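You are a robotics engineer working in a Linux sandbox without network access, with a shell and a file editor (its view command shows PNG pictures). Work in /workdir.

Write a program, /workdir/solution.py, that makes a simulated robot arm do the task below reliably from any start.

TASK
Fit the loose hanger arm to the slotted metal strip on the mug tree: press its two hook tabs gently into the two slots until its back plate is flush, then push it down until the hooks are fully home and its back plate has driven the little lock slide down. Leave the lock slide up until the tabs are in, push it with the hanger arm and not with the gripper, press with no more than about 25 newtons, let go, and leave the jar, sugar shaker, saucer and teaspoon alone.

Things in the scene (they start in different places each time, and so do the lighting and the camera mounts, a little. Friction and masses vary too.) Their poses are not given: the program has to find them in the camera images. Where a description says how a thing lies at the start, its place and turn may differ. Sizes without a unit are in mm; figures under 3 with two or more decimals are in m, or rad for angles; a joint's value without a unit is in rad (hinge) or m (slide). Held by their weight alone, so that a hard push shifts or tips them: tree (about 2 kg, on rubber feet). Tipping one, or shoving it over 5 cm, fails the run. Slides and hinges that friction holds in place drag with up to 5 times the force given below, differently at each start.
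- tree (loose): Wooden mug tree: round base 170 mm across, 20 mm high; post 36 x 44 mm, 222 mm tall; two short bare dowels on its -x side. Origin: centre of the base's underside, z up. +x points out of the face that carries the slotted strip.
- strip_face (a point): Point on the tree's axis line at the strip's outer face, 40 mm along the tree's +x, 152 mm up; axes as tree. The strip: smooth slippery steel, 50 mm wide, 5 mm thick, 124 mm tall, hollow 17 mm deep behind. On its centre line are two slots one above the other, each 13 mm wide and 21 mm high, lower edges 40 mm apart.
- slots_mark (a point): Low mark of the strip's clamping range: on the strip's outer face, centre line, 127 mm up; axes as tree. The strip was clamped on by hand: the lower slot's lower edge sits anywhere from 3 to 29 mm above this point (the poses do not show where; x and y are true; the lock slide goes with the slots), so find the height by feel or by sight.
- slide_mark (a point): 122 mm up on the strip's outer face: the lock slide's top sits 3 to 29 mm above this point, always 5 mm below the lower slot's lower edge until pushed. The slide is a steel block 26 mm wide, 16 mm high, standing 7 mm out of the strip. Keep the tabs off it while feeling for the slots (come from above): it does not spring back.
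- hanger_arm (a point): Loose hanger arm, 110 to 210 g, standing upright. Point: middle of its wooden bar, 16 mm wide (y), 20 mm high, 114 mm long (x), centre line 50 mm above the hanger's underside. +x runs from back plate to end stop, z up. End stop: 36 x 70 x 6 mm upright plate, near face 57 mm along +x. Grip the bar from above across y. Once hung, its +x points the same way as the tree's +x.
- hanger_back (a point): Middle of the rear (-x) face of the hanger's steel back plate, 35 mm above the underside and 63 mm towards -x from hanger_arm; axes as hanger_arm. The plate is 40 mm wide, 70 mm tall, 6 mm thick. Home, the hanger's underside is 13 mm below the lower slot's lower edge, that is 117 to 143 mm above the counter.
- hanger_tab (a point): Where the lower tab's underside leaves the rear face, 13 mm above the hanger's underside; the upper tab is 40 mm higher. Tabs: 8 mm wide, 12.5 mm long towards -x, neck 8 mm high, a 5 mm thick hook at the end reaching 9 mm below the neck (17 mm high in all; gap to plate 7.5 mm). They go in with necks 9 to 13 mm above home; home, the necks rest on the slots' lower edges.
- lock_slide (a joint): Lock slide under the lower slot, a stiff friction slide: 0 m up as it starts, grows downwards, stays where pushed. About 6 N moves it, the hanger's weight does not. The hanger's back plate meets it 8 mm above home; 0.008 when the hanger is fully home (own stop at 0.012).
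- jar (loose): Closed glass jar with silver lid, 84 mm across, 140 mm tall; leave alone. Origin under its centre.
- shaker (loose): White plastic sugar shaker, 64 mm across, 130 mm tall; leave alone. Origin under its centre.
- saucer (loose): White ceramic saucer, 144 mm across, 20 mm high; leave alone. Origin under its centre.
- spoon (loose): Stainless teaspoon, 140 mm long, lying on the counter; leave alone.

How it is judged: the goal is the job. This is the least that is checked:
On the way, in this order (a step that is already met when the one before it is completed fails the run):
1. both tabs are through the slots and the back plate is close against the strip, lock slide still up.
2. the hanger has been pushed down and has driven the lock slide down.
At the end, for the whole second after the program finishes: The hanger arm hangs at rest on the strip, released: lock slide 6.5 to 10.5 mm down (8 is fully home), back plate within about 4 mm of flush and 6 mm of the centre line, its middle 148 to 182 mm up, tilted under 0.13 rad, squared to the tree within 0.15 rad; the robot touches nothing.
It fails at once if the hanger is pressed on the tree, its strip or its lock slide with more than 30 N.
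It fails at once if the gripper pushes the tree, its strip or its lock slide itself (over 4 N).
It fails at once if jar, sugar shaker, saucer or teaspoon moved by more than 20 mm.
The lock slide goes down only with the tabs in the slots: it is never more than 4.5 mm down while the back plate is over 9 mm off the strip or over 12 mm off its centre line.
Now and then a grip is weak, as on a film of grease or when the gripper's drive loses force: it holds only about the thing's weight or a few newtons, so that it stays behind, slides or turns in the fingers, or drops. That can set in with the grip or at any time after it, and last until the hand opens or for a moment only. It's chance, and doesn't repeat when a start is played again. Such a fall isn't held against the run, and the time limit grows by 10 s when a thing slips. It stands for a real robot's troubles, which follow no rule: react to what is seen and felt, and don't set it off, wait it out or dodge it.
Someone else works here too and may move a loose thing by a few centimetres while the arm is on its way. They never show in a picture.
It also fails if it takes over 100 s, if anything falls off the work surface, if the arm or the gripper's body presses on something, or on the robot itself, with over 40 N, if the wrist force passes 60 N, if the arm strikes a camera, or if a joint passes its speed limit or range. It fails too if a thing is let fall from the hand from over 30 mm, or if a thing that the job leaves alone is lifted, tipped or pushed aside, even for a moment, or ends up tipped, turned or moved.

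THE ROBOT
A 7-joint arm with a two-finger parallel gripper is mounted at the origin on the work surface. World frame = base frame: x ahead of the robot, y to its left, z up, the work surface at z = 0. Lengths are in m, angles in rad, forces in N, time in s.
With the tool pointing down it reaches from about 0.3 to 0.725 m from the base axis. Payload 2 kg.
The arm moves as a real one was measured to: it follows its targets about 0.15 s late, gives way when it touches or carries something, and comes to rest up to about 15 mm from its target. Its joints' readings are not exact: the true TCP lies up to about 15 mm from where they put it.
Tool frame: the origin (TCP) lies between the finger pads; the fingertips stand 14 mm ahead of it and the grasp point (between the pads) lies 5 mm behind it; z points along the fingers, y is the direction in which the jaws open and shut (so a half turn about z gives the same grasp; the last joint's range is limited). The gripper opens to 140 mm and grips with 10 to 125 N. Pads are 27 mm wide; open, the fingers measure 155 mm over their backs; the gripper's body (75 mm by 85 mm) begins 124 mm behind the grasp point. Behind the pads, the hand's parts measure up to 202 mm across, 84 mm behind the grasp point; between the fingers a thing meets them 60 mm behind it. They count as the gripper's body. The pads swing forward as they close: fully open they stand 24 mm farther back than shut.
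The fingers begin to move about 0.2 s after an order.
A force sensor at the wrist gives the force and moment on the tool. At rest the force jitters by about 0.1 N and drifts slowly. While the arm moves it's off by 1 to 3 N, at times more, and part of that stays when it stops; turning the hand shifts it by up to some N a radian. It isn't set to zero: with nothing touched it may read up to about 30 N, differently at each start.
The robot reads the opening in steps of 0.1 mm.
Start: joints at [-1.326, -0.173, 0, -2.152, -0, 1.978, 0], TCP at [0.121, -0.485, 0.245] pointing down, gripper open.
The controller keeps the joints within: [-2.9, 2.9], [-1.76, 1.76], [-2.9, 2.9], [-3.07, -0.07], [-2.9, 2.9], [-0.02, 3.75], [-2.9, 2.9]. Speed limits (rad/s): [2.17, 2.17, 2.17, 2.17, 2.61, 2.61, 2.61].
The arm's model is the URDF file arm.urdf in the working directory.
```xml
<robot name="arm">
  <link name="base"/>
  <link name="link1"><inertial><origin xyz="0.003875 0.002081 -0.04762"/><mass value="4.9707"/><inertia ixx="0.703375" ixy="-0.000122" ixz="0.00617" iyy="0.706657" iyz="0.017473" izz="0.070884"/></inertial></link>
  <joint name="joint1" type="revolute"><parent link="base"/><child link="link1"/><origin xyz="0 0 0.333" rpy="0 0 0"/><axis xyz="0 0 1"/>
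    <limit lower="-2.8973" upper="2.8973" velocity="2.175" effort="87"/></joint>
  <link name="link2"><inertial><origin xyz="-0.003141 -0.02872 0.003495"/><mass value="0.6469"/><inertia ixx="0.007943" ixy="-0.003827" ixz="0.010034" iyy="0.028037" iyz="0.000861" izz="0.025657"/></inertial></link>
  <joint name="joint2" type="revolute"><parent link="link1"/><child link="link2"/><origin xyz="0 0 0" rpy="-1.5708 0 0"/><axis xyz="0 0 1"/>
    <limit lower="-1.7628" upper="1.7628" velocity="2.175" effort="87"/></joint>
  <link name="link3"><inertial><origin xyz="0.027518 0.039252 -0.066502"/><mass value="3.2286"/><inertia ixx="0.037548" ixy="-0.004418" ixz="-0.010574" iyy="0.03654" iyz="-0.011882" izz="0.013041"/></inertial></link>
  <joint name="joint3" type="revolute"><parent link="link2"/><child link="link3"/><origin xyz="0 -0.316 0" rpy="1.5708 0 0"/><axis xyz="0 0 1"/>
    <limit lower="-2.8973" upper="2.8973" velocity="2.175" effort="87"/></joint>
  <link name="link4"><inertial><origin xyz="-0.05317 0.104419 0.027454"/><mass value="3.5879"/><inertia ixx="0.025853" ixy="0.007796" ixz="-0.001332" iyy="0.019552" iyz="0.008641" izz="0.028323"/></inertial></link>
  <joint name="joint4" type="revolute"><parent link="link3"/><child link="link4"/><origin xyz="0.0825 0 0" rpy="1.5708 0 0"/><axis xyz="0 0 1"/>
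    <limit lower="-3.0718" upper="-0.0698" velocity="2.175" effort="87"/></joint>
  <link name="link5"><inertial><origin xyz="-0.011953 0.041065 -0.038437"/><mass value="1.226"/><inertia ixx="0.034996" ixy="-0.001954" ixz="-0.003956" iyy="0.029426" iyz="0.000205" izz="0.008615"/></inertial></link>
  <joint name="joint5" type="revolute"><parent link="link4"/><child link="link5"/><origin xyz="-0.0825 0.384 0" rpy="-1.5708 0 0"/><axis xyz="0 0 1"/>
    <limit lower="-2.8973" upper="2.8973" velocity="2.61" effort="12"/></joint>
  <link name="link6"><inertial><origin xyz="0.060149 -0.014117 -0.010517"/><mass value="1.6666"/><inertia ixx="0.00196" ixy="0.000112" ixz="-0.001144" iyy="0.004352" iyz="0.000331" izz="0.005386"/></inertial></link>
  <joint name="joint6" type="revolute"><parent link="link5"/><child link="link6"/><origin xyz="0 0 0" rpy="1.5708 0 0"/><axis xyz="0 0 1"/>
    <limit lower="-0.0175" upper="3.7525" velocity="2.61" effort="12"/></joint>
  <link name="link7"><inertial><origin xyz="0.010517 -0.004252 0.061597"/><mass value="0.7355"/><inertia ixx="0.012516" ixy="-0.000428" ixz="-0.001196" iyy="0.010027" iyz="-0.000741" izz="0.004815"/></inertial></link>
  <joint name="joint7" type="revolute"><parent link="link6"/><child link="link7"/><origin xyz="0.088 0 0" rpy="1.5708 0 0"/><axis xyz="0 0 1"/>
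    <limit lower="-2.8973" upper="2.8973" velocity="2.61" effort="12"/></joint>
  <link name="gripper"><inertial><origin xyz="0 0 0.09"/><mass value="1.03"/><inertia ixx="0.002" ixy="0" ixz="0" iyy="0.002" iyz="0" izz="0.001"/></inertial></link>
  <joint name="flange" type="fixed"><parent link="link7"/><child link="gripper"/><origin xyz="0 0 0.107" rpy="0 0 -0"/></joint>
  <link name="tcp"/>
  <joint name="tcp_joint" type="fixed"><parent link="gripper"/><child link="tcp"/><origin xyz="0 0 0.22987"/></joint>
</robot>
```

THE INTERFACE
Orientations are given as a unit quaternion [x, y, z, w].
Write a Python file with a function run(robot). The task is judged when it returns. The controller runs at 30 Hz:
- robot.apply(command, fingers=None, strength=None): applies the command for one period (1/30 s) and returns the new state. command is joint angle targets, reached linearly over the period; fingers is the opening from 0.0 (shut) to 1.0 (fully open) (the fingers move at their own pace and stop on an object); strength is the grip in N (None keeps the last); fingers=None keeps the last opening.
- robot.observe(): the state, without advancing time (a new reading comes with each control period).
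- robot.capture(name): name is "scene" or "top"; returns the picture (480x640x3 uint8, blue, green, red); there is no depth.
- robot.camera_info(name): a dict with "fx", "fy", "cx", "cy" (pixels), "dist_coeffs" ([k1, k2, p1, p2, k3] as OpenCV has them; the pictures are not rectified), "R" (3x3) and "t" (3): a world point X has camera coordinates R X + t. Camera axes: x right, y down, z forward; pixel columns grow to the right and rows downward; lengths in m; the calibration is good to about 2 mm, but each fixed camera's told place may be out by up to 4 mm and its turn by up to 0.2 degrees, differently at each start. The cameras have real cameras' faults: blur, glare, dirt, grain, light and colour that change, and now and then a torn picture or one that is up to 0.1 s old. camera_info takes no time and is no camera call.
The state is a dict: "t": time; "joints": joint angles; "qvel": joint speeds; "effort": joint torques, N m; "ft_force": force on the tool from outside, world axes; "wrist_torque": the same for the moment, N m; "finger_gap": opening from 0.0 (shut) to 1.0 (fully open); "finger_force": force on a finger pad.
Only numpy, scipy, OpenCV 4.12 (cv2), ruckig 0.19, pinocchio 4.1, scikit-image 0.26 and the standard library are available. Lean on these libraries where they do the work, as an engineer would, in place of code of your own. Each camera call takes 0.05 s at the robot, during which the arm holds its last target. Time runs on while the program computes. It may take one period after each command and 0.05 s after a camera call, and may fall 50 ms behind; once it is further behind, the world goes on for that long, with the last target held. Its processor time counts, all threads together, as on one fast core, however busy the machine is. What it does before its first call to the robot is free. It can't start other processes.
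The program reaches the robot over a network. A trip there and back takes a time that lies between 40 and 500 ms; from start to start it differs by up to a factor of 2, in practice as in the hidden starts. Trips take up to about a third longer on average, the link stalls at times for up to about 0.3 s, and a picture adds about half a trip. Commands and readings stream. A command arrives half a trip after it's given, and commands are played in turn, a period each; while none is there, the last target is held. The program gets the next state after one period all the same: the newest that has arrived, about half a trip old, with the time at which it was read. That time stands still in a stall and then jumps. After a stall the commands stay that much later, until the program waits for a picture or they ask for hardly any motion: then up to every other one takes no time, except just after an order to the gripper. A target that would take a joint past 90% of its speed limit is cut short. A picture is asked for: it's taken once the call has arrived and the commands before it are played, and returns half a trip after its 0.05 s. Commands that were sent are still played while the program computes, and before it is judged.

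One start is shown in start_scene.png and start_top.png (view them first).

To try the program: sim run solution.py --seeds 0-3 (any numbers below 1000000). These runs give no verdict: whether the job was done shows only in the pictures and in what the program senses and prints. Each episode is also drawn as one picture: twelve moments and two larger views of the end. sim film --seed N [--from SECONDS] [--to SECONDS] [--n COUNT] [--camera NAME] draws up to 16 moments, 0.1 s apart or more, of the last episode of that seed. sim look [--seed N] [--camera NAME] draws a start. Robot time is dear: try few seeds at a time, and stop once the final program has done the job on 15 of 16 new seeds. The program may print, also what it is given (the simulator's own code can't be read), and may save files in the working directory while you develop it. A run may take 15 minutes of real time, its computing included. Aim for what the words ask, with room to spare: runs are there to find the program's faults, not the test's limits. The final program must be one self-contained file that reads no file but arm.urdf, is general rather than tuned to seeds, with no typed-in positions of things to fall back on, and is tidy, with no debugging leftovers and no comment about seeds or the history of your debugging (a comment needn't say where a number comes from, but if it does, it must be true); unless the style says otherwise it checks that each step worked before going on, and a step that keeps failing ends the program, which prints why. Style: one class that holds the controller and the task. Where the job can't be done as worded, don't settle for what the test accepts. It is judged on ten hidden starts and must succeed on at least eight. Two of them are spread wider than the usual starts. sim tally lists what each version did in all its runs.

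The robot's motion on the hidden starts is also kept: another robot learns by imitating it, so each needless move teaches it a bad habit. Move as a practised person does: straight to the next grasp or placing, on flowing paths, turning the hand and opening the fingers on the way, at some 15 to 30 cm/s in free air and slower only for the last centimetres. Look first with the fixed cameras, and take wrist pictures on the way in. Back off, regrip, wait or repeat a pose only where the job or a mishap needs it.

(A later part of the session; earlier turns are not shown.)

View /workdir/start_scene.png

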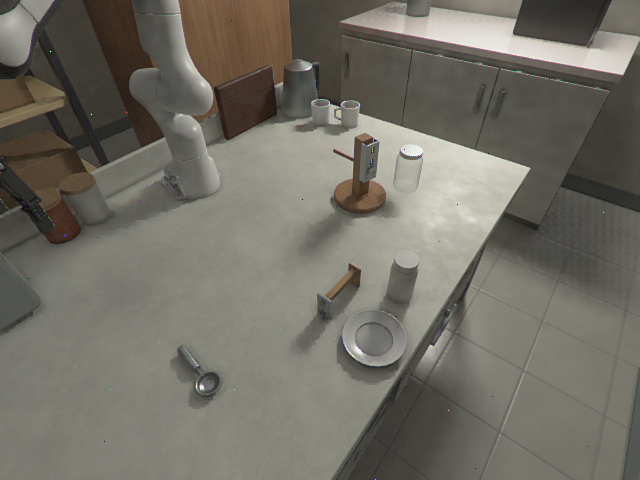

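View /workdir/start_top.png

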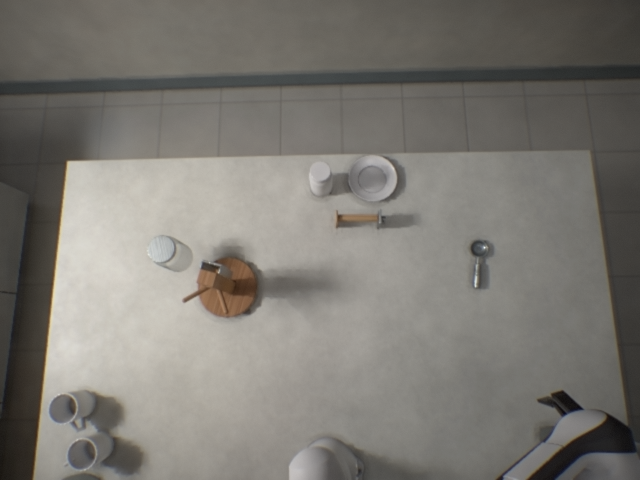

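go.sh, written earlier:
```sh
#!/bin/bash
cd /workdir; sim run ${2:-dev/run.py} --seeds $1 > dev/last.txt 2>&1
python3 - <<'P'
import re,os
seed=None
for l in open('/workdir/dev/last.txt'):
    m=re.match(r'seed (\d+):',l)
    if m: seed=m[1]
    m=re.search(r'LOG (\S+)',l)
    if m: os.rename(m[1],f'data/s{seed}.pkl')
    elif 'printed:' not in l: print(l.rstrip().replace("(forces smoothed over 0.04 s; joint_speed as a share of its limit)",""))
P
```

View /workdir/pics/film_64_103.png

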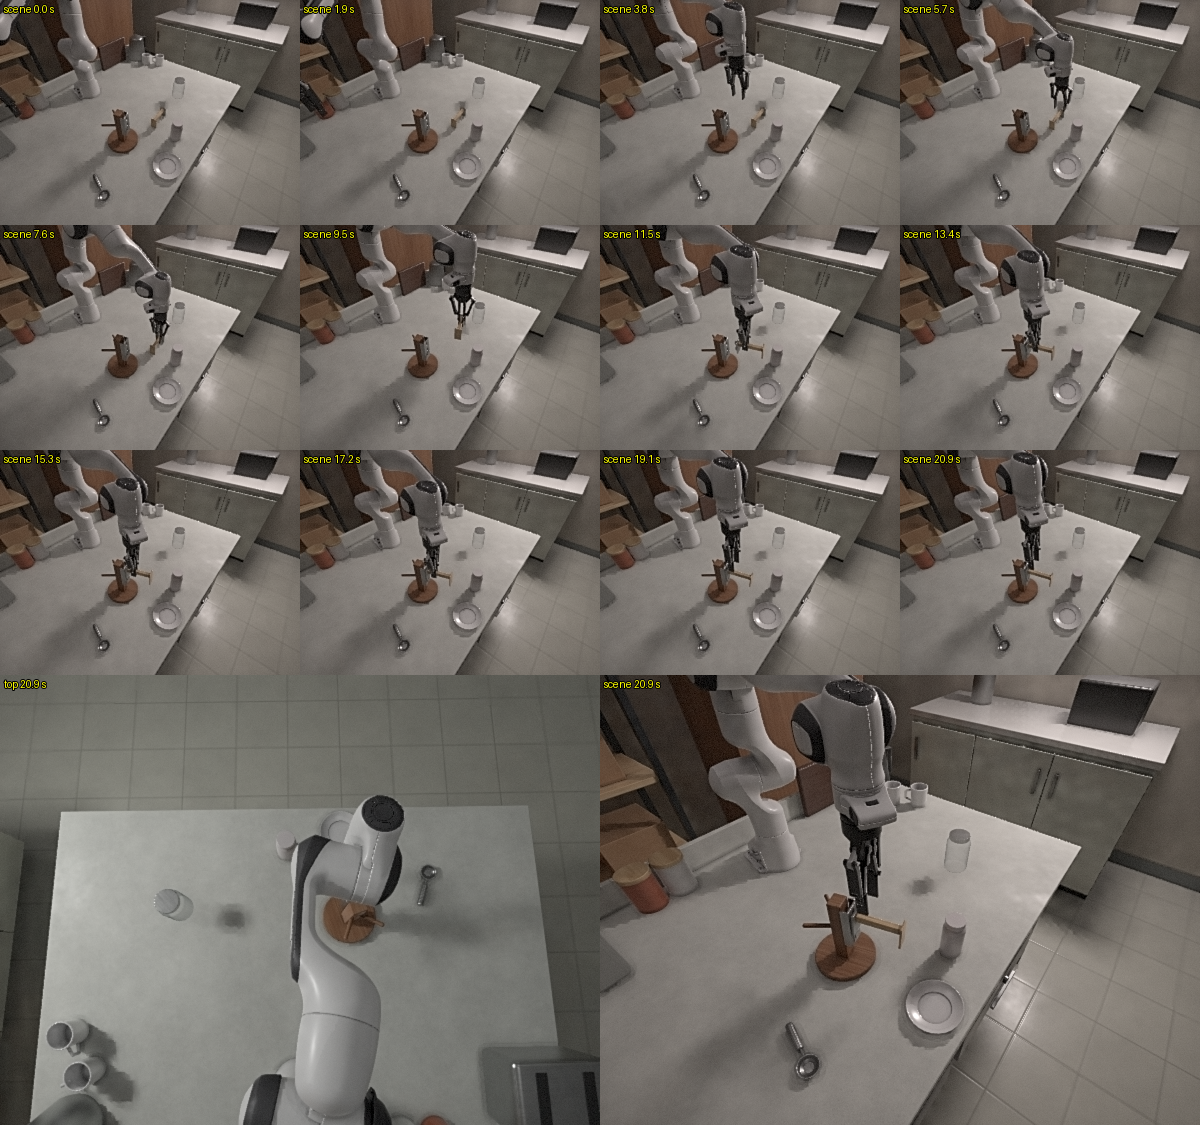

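```bash
cd /workdir && sim run solution.py --seeds 104-109 | grep -v "printed:" | sed 's/(forces smoothed[^)]*)//'
```

```text
seed 104: ran (17.72 s, 0.92 s of it while the program computed)
  peaks : {'wrist_N': 17.23, 'joint_speed': 0.32}
    The hanger is home: pushed 9.0 mm to the stop and seen hanging.
seed 105: ran (18.41 s, 0.89 s of it while the program computed)
  peaks : {'wrist_N': 16.31, 'joint_speed': 0.29}; upsets: ['hanger was moved 29 mm at 3.2 s']
    The hanger is home: pushed 8.9 mm to the stop and seen hanging.
seed 106: ran (27.3 s, 0.92 s of it while the program computed)
  peaks : {'wrist_N': 19.26, 'joint_speed': 0.37}
    The hanger met something.
    The hanger is home: pushed 9.4 mm to the stop and seen hanging.
seed 107: ran (18.24 s, 0.86 s of it while the program computed)
  peaks : {'wrist_N': 16.45, 'joint_speed': 0.45}
    The hanger is home: pushed 9.1 mm to the stop and seen hanging.
seed 108: ran (16.84 s, 0.8 s of it while the program computed)
  peaks : {'wrist_N': 15.58, 'joint_speed': 0.4}; upsets: ['hanger was moved 27 mm at 2.4 s']
    The hanger is home: pushed 8.8 mm to the stop and seen hanging.
seed 109: ran (18.07 s, 0.8 s of it while the program computed)
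  peaks : {'wrist_N': 16.74, 'joint_speed': 0.41}
    The hanger is home: pushed 8.8 mm to the stop and seen hanging.
seed 104 drawn, picture: /workdir/pics/film_70_104.png
seed 105 drawn, picture: /workdir/pics/film_70_105.png
seed 106 drawn, picture: /workdir/pics/film_70_106.png
seed 107 drawn, picture: /workdir/pics/film_70_107.png
seed 108 drawn, picture: /workdir/pics/film_70_108.png
seed 109 drawn, picture: /workdir/pics/film_70_109.png
6 run
```

```bash
cd /workdir && sim film --seed 106 --from 6.5 --to 12.5 --n 16; sim tally | tail -2
```

View /workdir/pics/film_70_106.png

```text
picture: /workdir/pics/part_4_106.png
version 11, dev/err.py: 3 runs, on seeds 16,19-20; peak wrist force 25 N, highest fall 0 mm, largest shift of a thing to be left alone 0 mm
version 12, solution.py as it stands: 10 runs, on seeds 100-109; peak wrist force 19 N, highest fall 1 mm, largest shift of a thing to be left alone 0 mm
```

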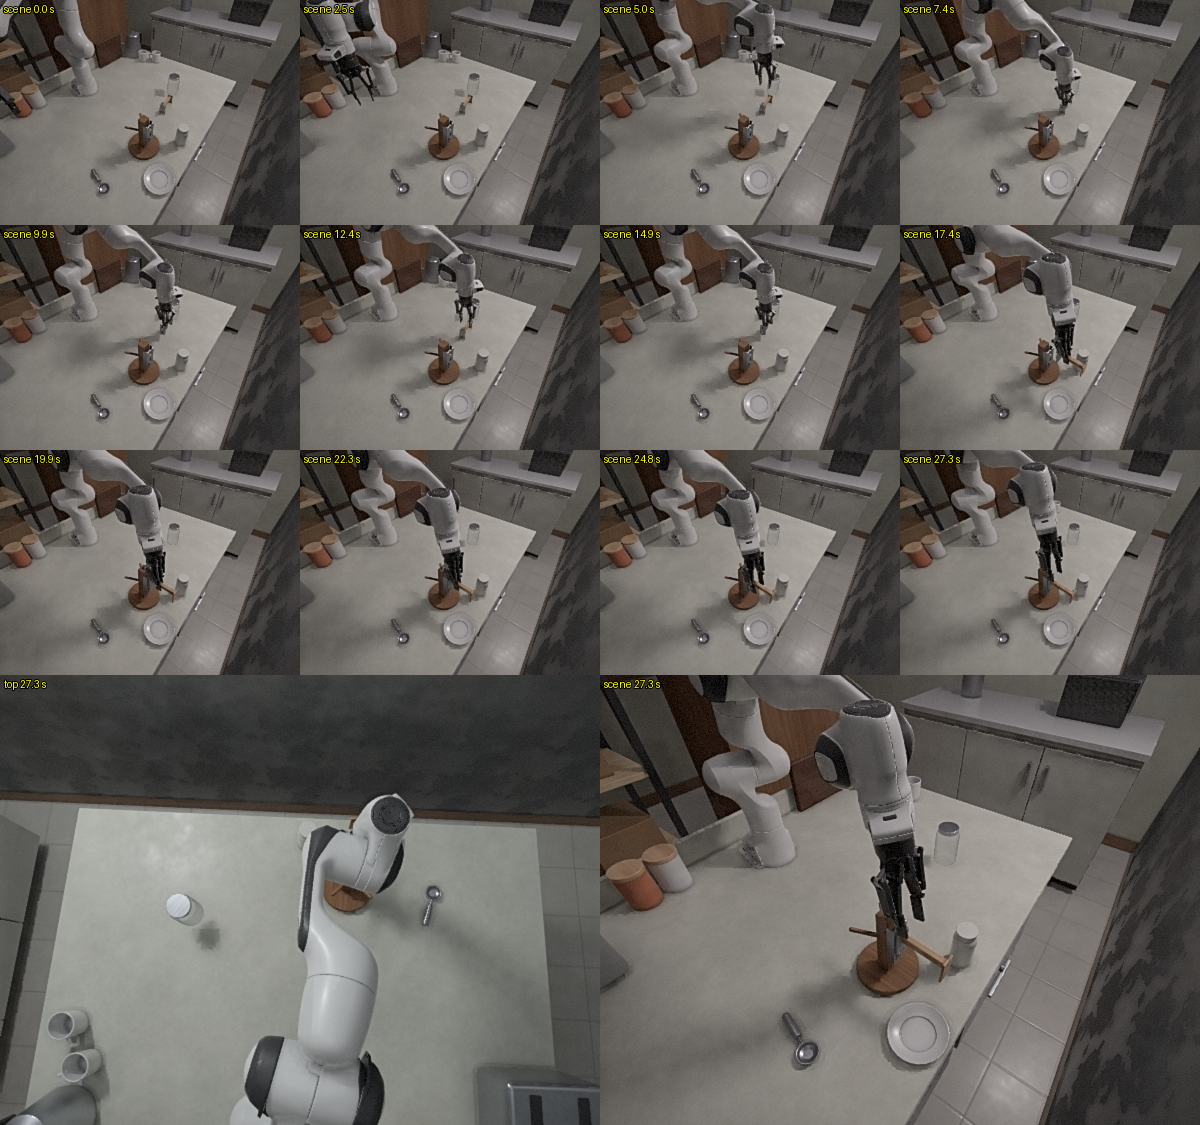

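View /workdir/pics/part_4_106.png

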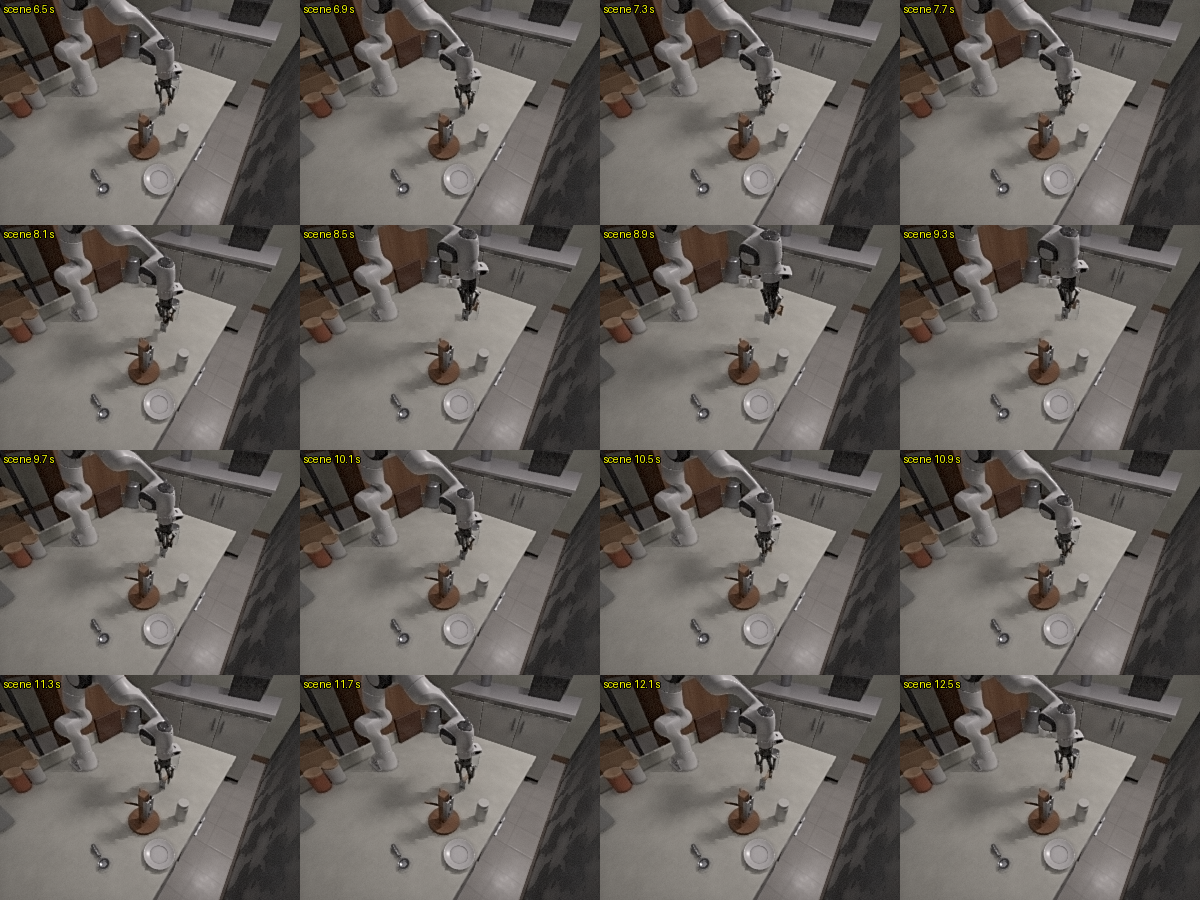

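```bash
cd /workdir && dev/go.sh 106; cat > dev/w3.py <<'E'
import pickle,glob,numpy as np
np.set_printoptions(precision=1,suppress=True,linewidth=220)
for f in sorted(glob.glob('data/s*.pkl')):
    A=pickle.load(open(f,'rb'))['log']; t=np.array([l['state']['t'] for l in A]); F=np.array([l['state']['ft_force']-l['zero'] for l in A]); v=np.array([np.abs(l['state']['qvel']).max() for l in A])
    out=[]
    for i in np.flatnonzero((np.diff(t)[1:]>.11)&(np.diff(t)[:-1]==0))+1:
        if v[i-3]>.3: out.append((A[i]['ph'],round(t[i],1),round(t[i+1]-t[i],2),np.linalg.norm(F[i+1:i+14]-F[i],axis=1)))
    for o in out: print(f[5:-4],*o)
A=[l for l in pickle.load(open('data/s106.pkl','rb'))['log'] if l['ph'].startswith('bring')][:50]
print(np.array([np.linalg.norm(l['state']['ft_force']-l['zero']) for l in A])); print(np.array([l['state']['finger_force'] for l in A])); print(np.diff([l['state']['t'] for l in A])*30)
E
OMP_NUM_THREADS=1 python3 dev/w3.py
```

```text
seed 106: ran (20.29 s, 1.3 s of it while the program computed)
  peaks : {'wrist_N': 17.17, 'joint_speed': 0.37}
    The hanger is home: pushed 8.8 mm to the stop and seen hanging.
seed 106 drawn, picture: /workdir/pics/film_71_106.png
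1 run
s106 pick 3.4 0.26 [1.8 2.8 2.9 1.7 1.  0.7 2.1 3.8 3.3 3.1 3.4 2.5 2.7]
s106 touch/move 12.2 0.12 [0.4 0.8 1.2 1.1 0.7 0.9 0.5 0.3 0.6 0.4 0.3 0.5 0.4]
s17 pick 14.8 0.16 [2.3 4.3 4.6 4.7 6.3 5.6 4.7 4.  1.6 1.5 1.1 0.6 1.2]
s18 pick 2.3 0.25 [3.7 3.2 2.7 2.1 0.9 1.8 3.  3.6 3.6 3.1 2.8 1.6 1.9]
s8 pick 2.2 0.25 [4.  3.7 3.6 1.9 1.2 2.1 3.6 4.  4.4 4.6 2.9 1.5 1.5]
[1.  1.4 1.4 1.2 1.4 1.3 1.4 1.3 0.7 1.9 2.6 2.9 3.2 3.3 4.  3.6 3.8 3.1 3.8 3.7 4.4 3.6 3.7 2.2 2.3 1.9 0.9 1.5 1.6 2.4 3.3 3.7 3.6 2.7 2.4 1.3 0.3 0.8 0.5 0.9 2.  2.2 2.3 3.2 2.1 1.9 1.8 1.7 2.2 0.9]
[107.7 107.7 107.7 107.7 107.7 107.7 107.7 107.7 107.7 107.5 107.5 107.5 107.5 107.5 107.5 107.5 107.5 107.5 107.5 107.4 107.4 107.4 107.4 107.4 107.4 107.4 107.4 107.4 107.4 107.4 107.4 107.4 107.4 107.4 107.4 107.4
 107.4 107.4 107.4 107.4 107.3 107.3 107.3 107.3 107.3 107.3 107.3 107.3 107.3 107.3]
[1.  1.  1.  1.  1.  1.  1.  1.  1.  1.  1.  1.  1.  1.  0.8 1.2 1.  1.  0.8 1.3 1.  0.8 1.3 1.  1.  1.  1.  1.  1.  1.  0.8 1.3 1.  1.  1.  1.  1.  1.  1.  1.  1.  1.  1.  1.  1.  1.  1.  1.  1. ]
```

```bash
cd /workdir && cat > dev/sp.py <<'E'
import sys; sys.path.insert(0,'/workdir/dev')
from an import *
d=load(sys.argv[1]); L=[l for i,l in enumerate(d['log']) if i==0 or l['state']['t']>d['log'][i-1]['state']['t']]
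t=np.array([l['state']['t'] for l in L]); P=np.array([fk(l['state']['joints'])[:3,3] for l in L]); v=np.r_[0,np.linalg.norm(np.diff(P,axis=0),axis=1)/np.diff(t)]
marks=[(i,L[i]['ph']) for i in range(len(L)) if i==0 or L[i]['ph']!=L[i-1]['ph']]
plot([('speed',v),('pos',P),('force',[l['state']['ft_force']-l['zero'] for l in L]),('gap',[l['state']['finger_gap']*140 for l in L])],t,marks,W=1500,H=210)
E
OMP_NUM_THREADS=1 python3 dev/sp.py 106
```

View /workdir/pics/p.png

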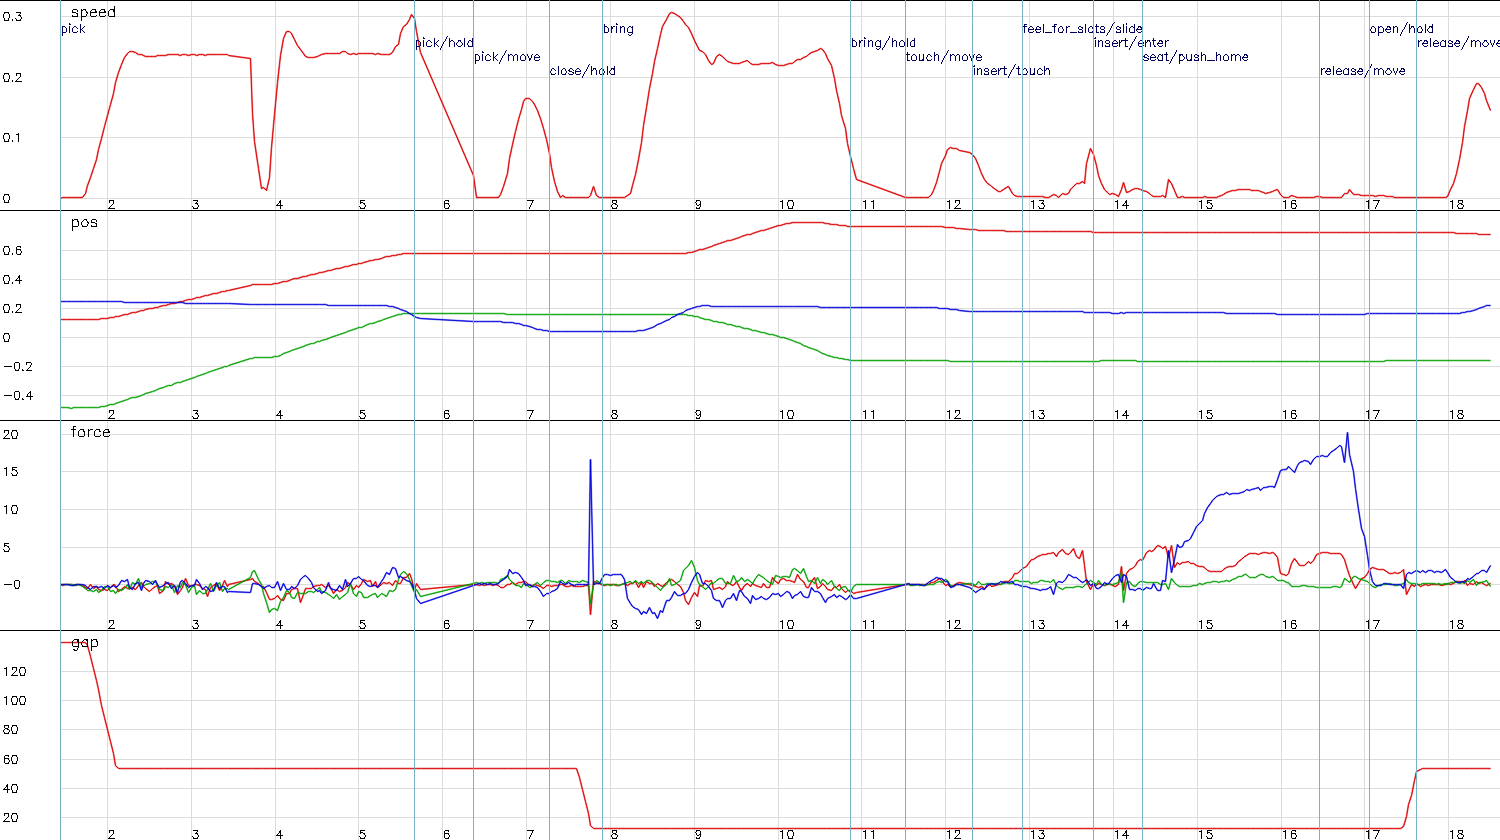

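```bash
cd /workdir && PYTHONPATH=dev python3 - <<'E'
from ed import Ed
e=Ed()
e.rep('''print("The hanger met something." if self.firm() else "The grip has gone weak on the way.")''','''print("The grip faltered, or the hanger met something, on the way.")''')
e.save()
E
awk 'length>120{print FILENAME": "FNR}' solution.py; grep -nE "seed|debug|probe|open\(['\"]" solution.py; md5sum solution.py; sim run solution.py --seeds 200-205 | grep -v "printed:" | sed 's/(forces smoothed[^)]*)//'
```

```text
820fb050be151af4c2e698dcc044e43c  solution.py
seed 200: ran (18.32 s, 0.82 s of it while the program computed)
  peaks : {'wrist_N': 16.35, 'joint_speed': 0.58}
    The hanger is home: pushed 8.7 mm to the stop and seen hanging.
seed 201: ran (18.04 s, 1.04 s of it while the program computed)
  peaks : {'wrist_N': 16.58, 'joint_speed': 0.4}
    The hanger is home: pushed 9.0 mm to the stop and seen hanging.
seed 202: ran (18.88 s, 0.88 s of it while the program computed)
  peaks : {'wrist_N': 17.15, 'joint_speed': 0.42}
    The hanger is home: pushed 9.4 mm to the stop and seen hanging.
seed 203: ran (16.41 s, 0.89 s of it while the program computed)
  peaks : {'wrist_N': 16.89, 'joint_speed': 0.33}; upsets: ['hanger was moved 23 mm at 2.8 s']
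    The hanger is home: pushed 9.0 mm to the stop and seen hanging.
seed 204: ran (18.42 s, 1.11 s of it while the program computed)
  peaks : {'wrist_N': 17.39, 'joint_speed': 0.28}
    The hanger is home: pushed 9.1 mm to the stop and seen hanging.
seed 205: ran (16.41 s, 1.18 s of it while the program computed)
  peaks : {'wrist_N': 12.5, 'joint_speed': 0.37}; upsets: ['hanger was moved 21 mm at 3.4 s']
    The hanger is home: pushed 8.7 mm to the stop and seen hanging.
seed 200 drawn, picture: /workdir/pics/film_77_200.png
seed 201 drawn, picture: /workdir/pics/film_77_201.png
seed 202 drawn, picture: /workdir/pics/film_77_202.png
seed 203 drawn, picture: /workdir/pics/film_77_203.png
seed 204 drawn, picture: /workdir/pics/film_77_204.png
seed 205 drawn, picture: /workdir/pics/film_77_205.png
6 run
```

```bash
cd /workdir && sim run solution.py --seeds 206-210 | grep -v "printed:" | sed 's/(forces smoothed[^)]*)//'
```

```text
seed 206: ran (17.87 s, 0.93 s of it while the program computed)
  peaks : {'wrist_N': 19.43, 'joint_speed': 0.3}; upsets: ['hanger was moved 22 mm at 3.8 s']
    The hanger is home: pushed 9.5 mm to the stop and seen hanging.
seed 207: ran (18.62 s, 1.0 s of it while the program computed)
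  peaks : {'wrist_N': 15.78, 'joint_speed': 0.45}; upsets: ['hanger was moved 16 mm at 3.0 s']
    The hanger is home: pushed 9.0 mm to the stop and seen hanging.
seed 208: ran (17.08 s, 1.03 s of it while the program computed)
  peaks : {'wrist_N': 16.58, 'joint_speed': 0.58}
    The hanger is home: pushed 9.1 mm to the stop and seen hanging.
seed 209: ran (19.77 s, 0.98 s of it while the program computed)
  peaks : {'wrist_N': 15.41, 'joint_speed': 0.37}
    The hanger is home: pushed 9.6 mm to the stop and seen hanging.
seed 210: ran (18.07 s, 1.14 s of it while the program computed)
  peaks : {'wrist_N': 12.31, 'joint_speed': 0.54}; upsets: ['hanger was moved 23 mm at 3.9 s']
    The hanger is home: pushed 8.7 mm to the stop and seen hanging.
seed 206 drawn, picture: /workdir/pics/film_82_206.png
seed 207 drawn, picture: /workdir/pics/film_82_207.png
seed 208 drawn, picture: /workdir/pics/film_82_208.png
seed 209 drawn, picture: /workdir/pics/film_82_209.png
seed 210 drawn, picture: /workdir/pics/film_82_210.png
5 run
```

```bash
cd /workdir && sim run solution.py --seeds 211-215 | grep -v "printed:" | sed 's/(forces smoothed[^)]*)//'; sim tally | tail -5; python3 - <<'E'
import cv2,glob,numpy as np
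ims=[]
for s in range(200,216):
    im=cv2.imread(glob.glob(f'pics/film_*_{s}.png')[-1])[675:,600:][130:400,120:480]
    im=(255*np.clip(im/np.percentile(im,98),0,1)**.8).astype(np.uint8); im=cv2.resize(im,None,fx=1.25,fy=1.25,interpolation=cv2.INTER_CUBIC); cv2.putText(im,str(s),(4,18),0,.6,(0,255,255),2); ims.append(im)
cv2.imwrite('pics/z.png',np.vstack([np.hstack(ims[i:i+4]) for i in range(0,16,4)]))
E
```

View /workdir/pics/z.png

```text
seed 211: ran (18.39 s, 0.86 s of it while the program computed)
  peaks : {'wrist_N': 16.79, 'joint_speed': 0.41}; upsets: ['hanger was moved 22 mm at 3.2 s']
    The hanger is home: pushed 9.1 mm to the stop and seen hanging.
seed 212: ran (17.52 s, 1.15 s of it while the program computed)
  peaks : {'wrist_N': 14.84, 'joint_speed': 0.37}
    The hanger is home: pushed 9.2 mm to the stop and seen hanging.
seed 213: ran (18.08 s, 1.08 s of it while the program computed)
  peaks : {'wrist_N': 13.82, 'joint_speed': 0.55}
    The hanger is home: pushed 9.4 mm to the stop and seen hanging.
seed 214: ran (17.66 s, 1.25 s of it while the program computed)
  peaks : {'wrist_N': 5.98, 'joint_speed': 0.58}; upsets: ['hanger was moved 24 mm at 3.4 s']
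    The push slipped after 0.0 mm.
    Gripping again at the strip.
    Giving up: the hanger was lost at the strip.
seed 215: ran (20.0 s, 1.25 s of it while the program computed)
  peaks : {'wrist_N': 15.87, 'joint_speed': 0.33}; upsets: ['hanger was moved 25 mm at 3.1 s']
    The grip is weak; gripping again.
    The hanger is home: pushed 8.7 mm to the stop and seen hanging.
seed 211 drawn, picture: /workdir/pics/film_87_211.png
seed 212 drawn, picture: /workdir/pics/film_87_212.png
seed 213 drawn, picture: /workdir/pics/film_87_213.png
seed 214 drawn, picture: /workdir/pics/film_87_214.png
seed 215 drawn, picture: /workdir/pics/film_87_215.png
5 run
version 10, dev/inject.py: 5 runs, on seeds 9-10,14-15; peak wrist force 19 N, highest fall 0 mm, largest shift of a thing to be left alone 0 mm
version 11, dev/err.py: 3 runs, on seeds 16,19-20; peak wrist force 25 N, highest fall 0 mm, largest shift of a thing to be left alone 0 mm
version 12, solution.py: 10 runs, on seeds 100-109; peak wrist force 19 N, highest fall 1 mm, largest shift of a thing to be left alone 0 mm
version 13, dev/run.py: 1 runs, on seeds 106; peak wrist force 17 N, highest fall 0 mm, largest shift of a thing to be left alone 0 mm
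version 14, solution.py as it stands: 16 runs, on seeds 200-215; peak wrist force 19 N, highest fall 80 mm, largest shift of a thing to be left alone 2 mm
```

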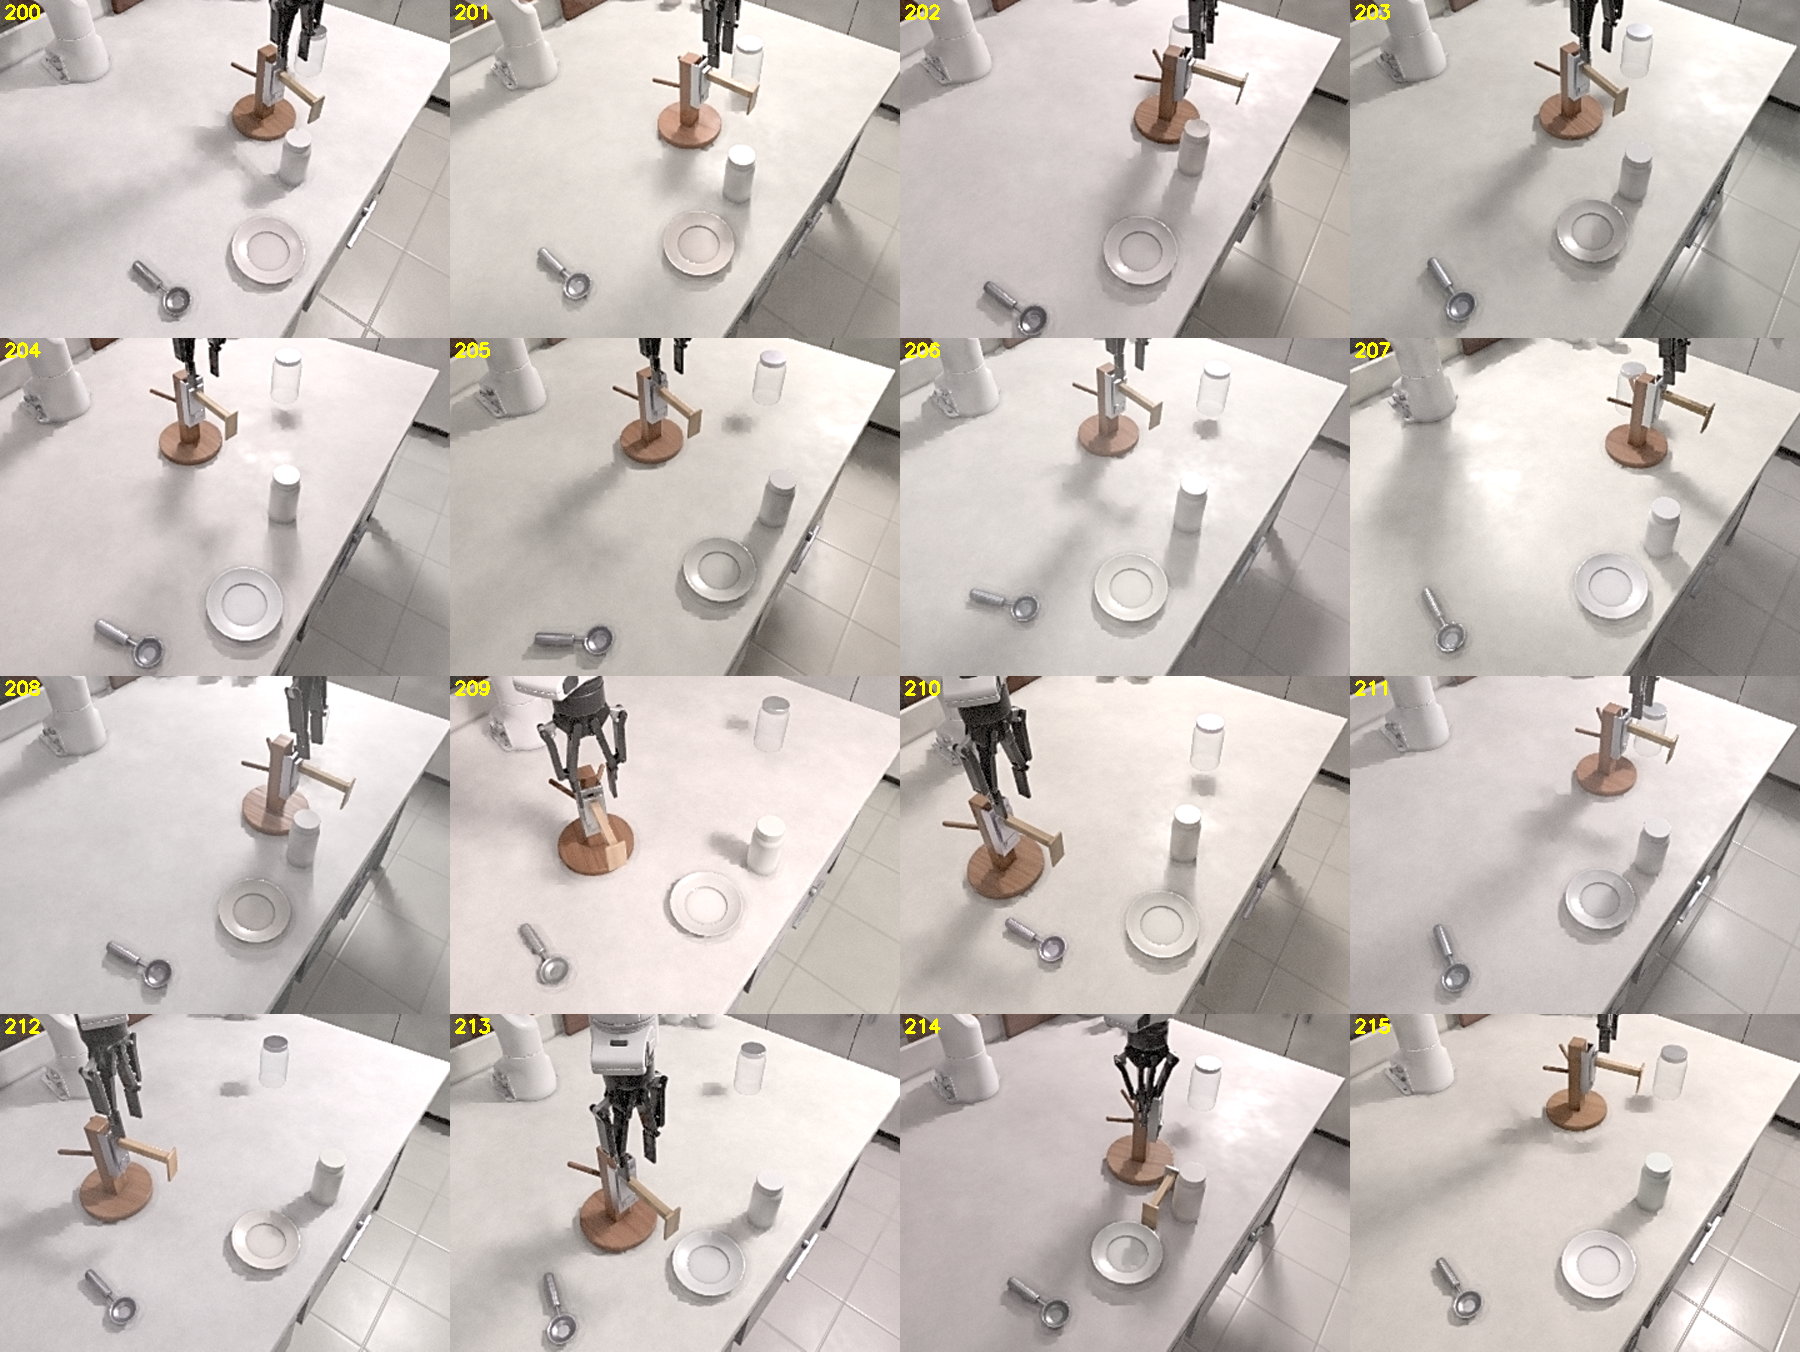

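```bash
cd /workdir && sim film --seed 214 --from 9.5 --to 16.5 --n 16; sim look --seed 214 --camera scene; ls -t pics | head -3
```

View /workdir/pics/film_87_214.png

```text
picture: /workdir/pics/part_5_214.png
picture: /workdir/pics/look_51.png
look_51.png
part_5_214.png
z.png
```

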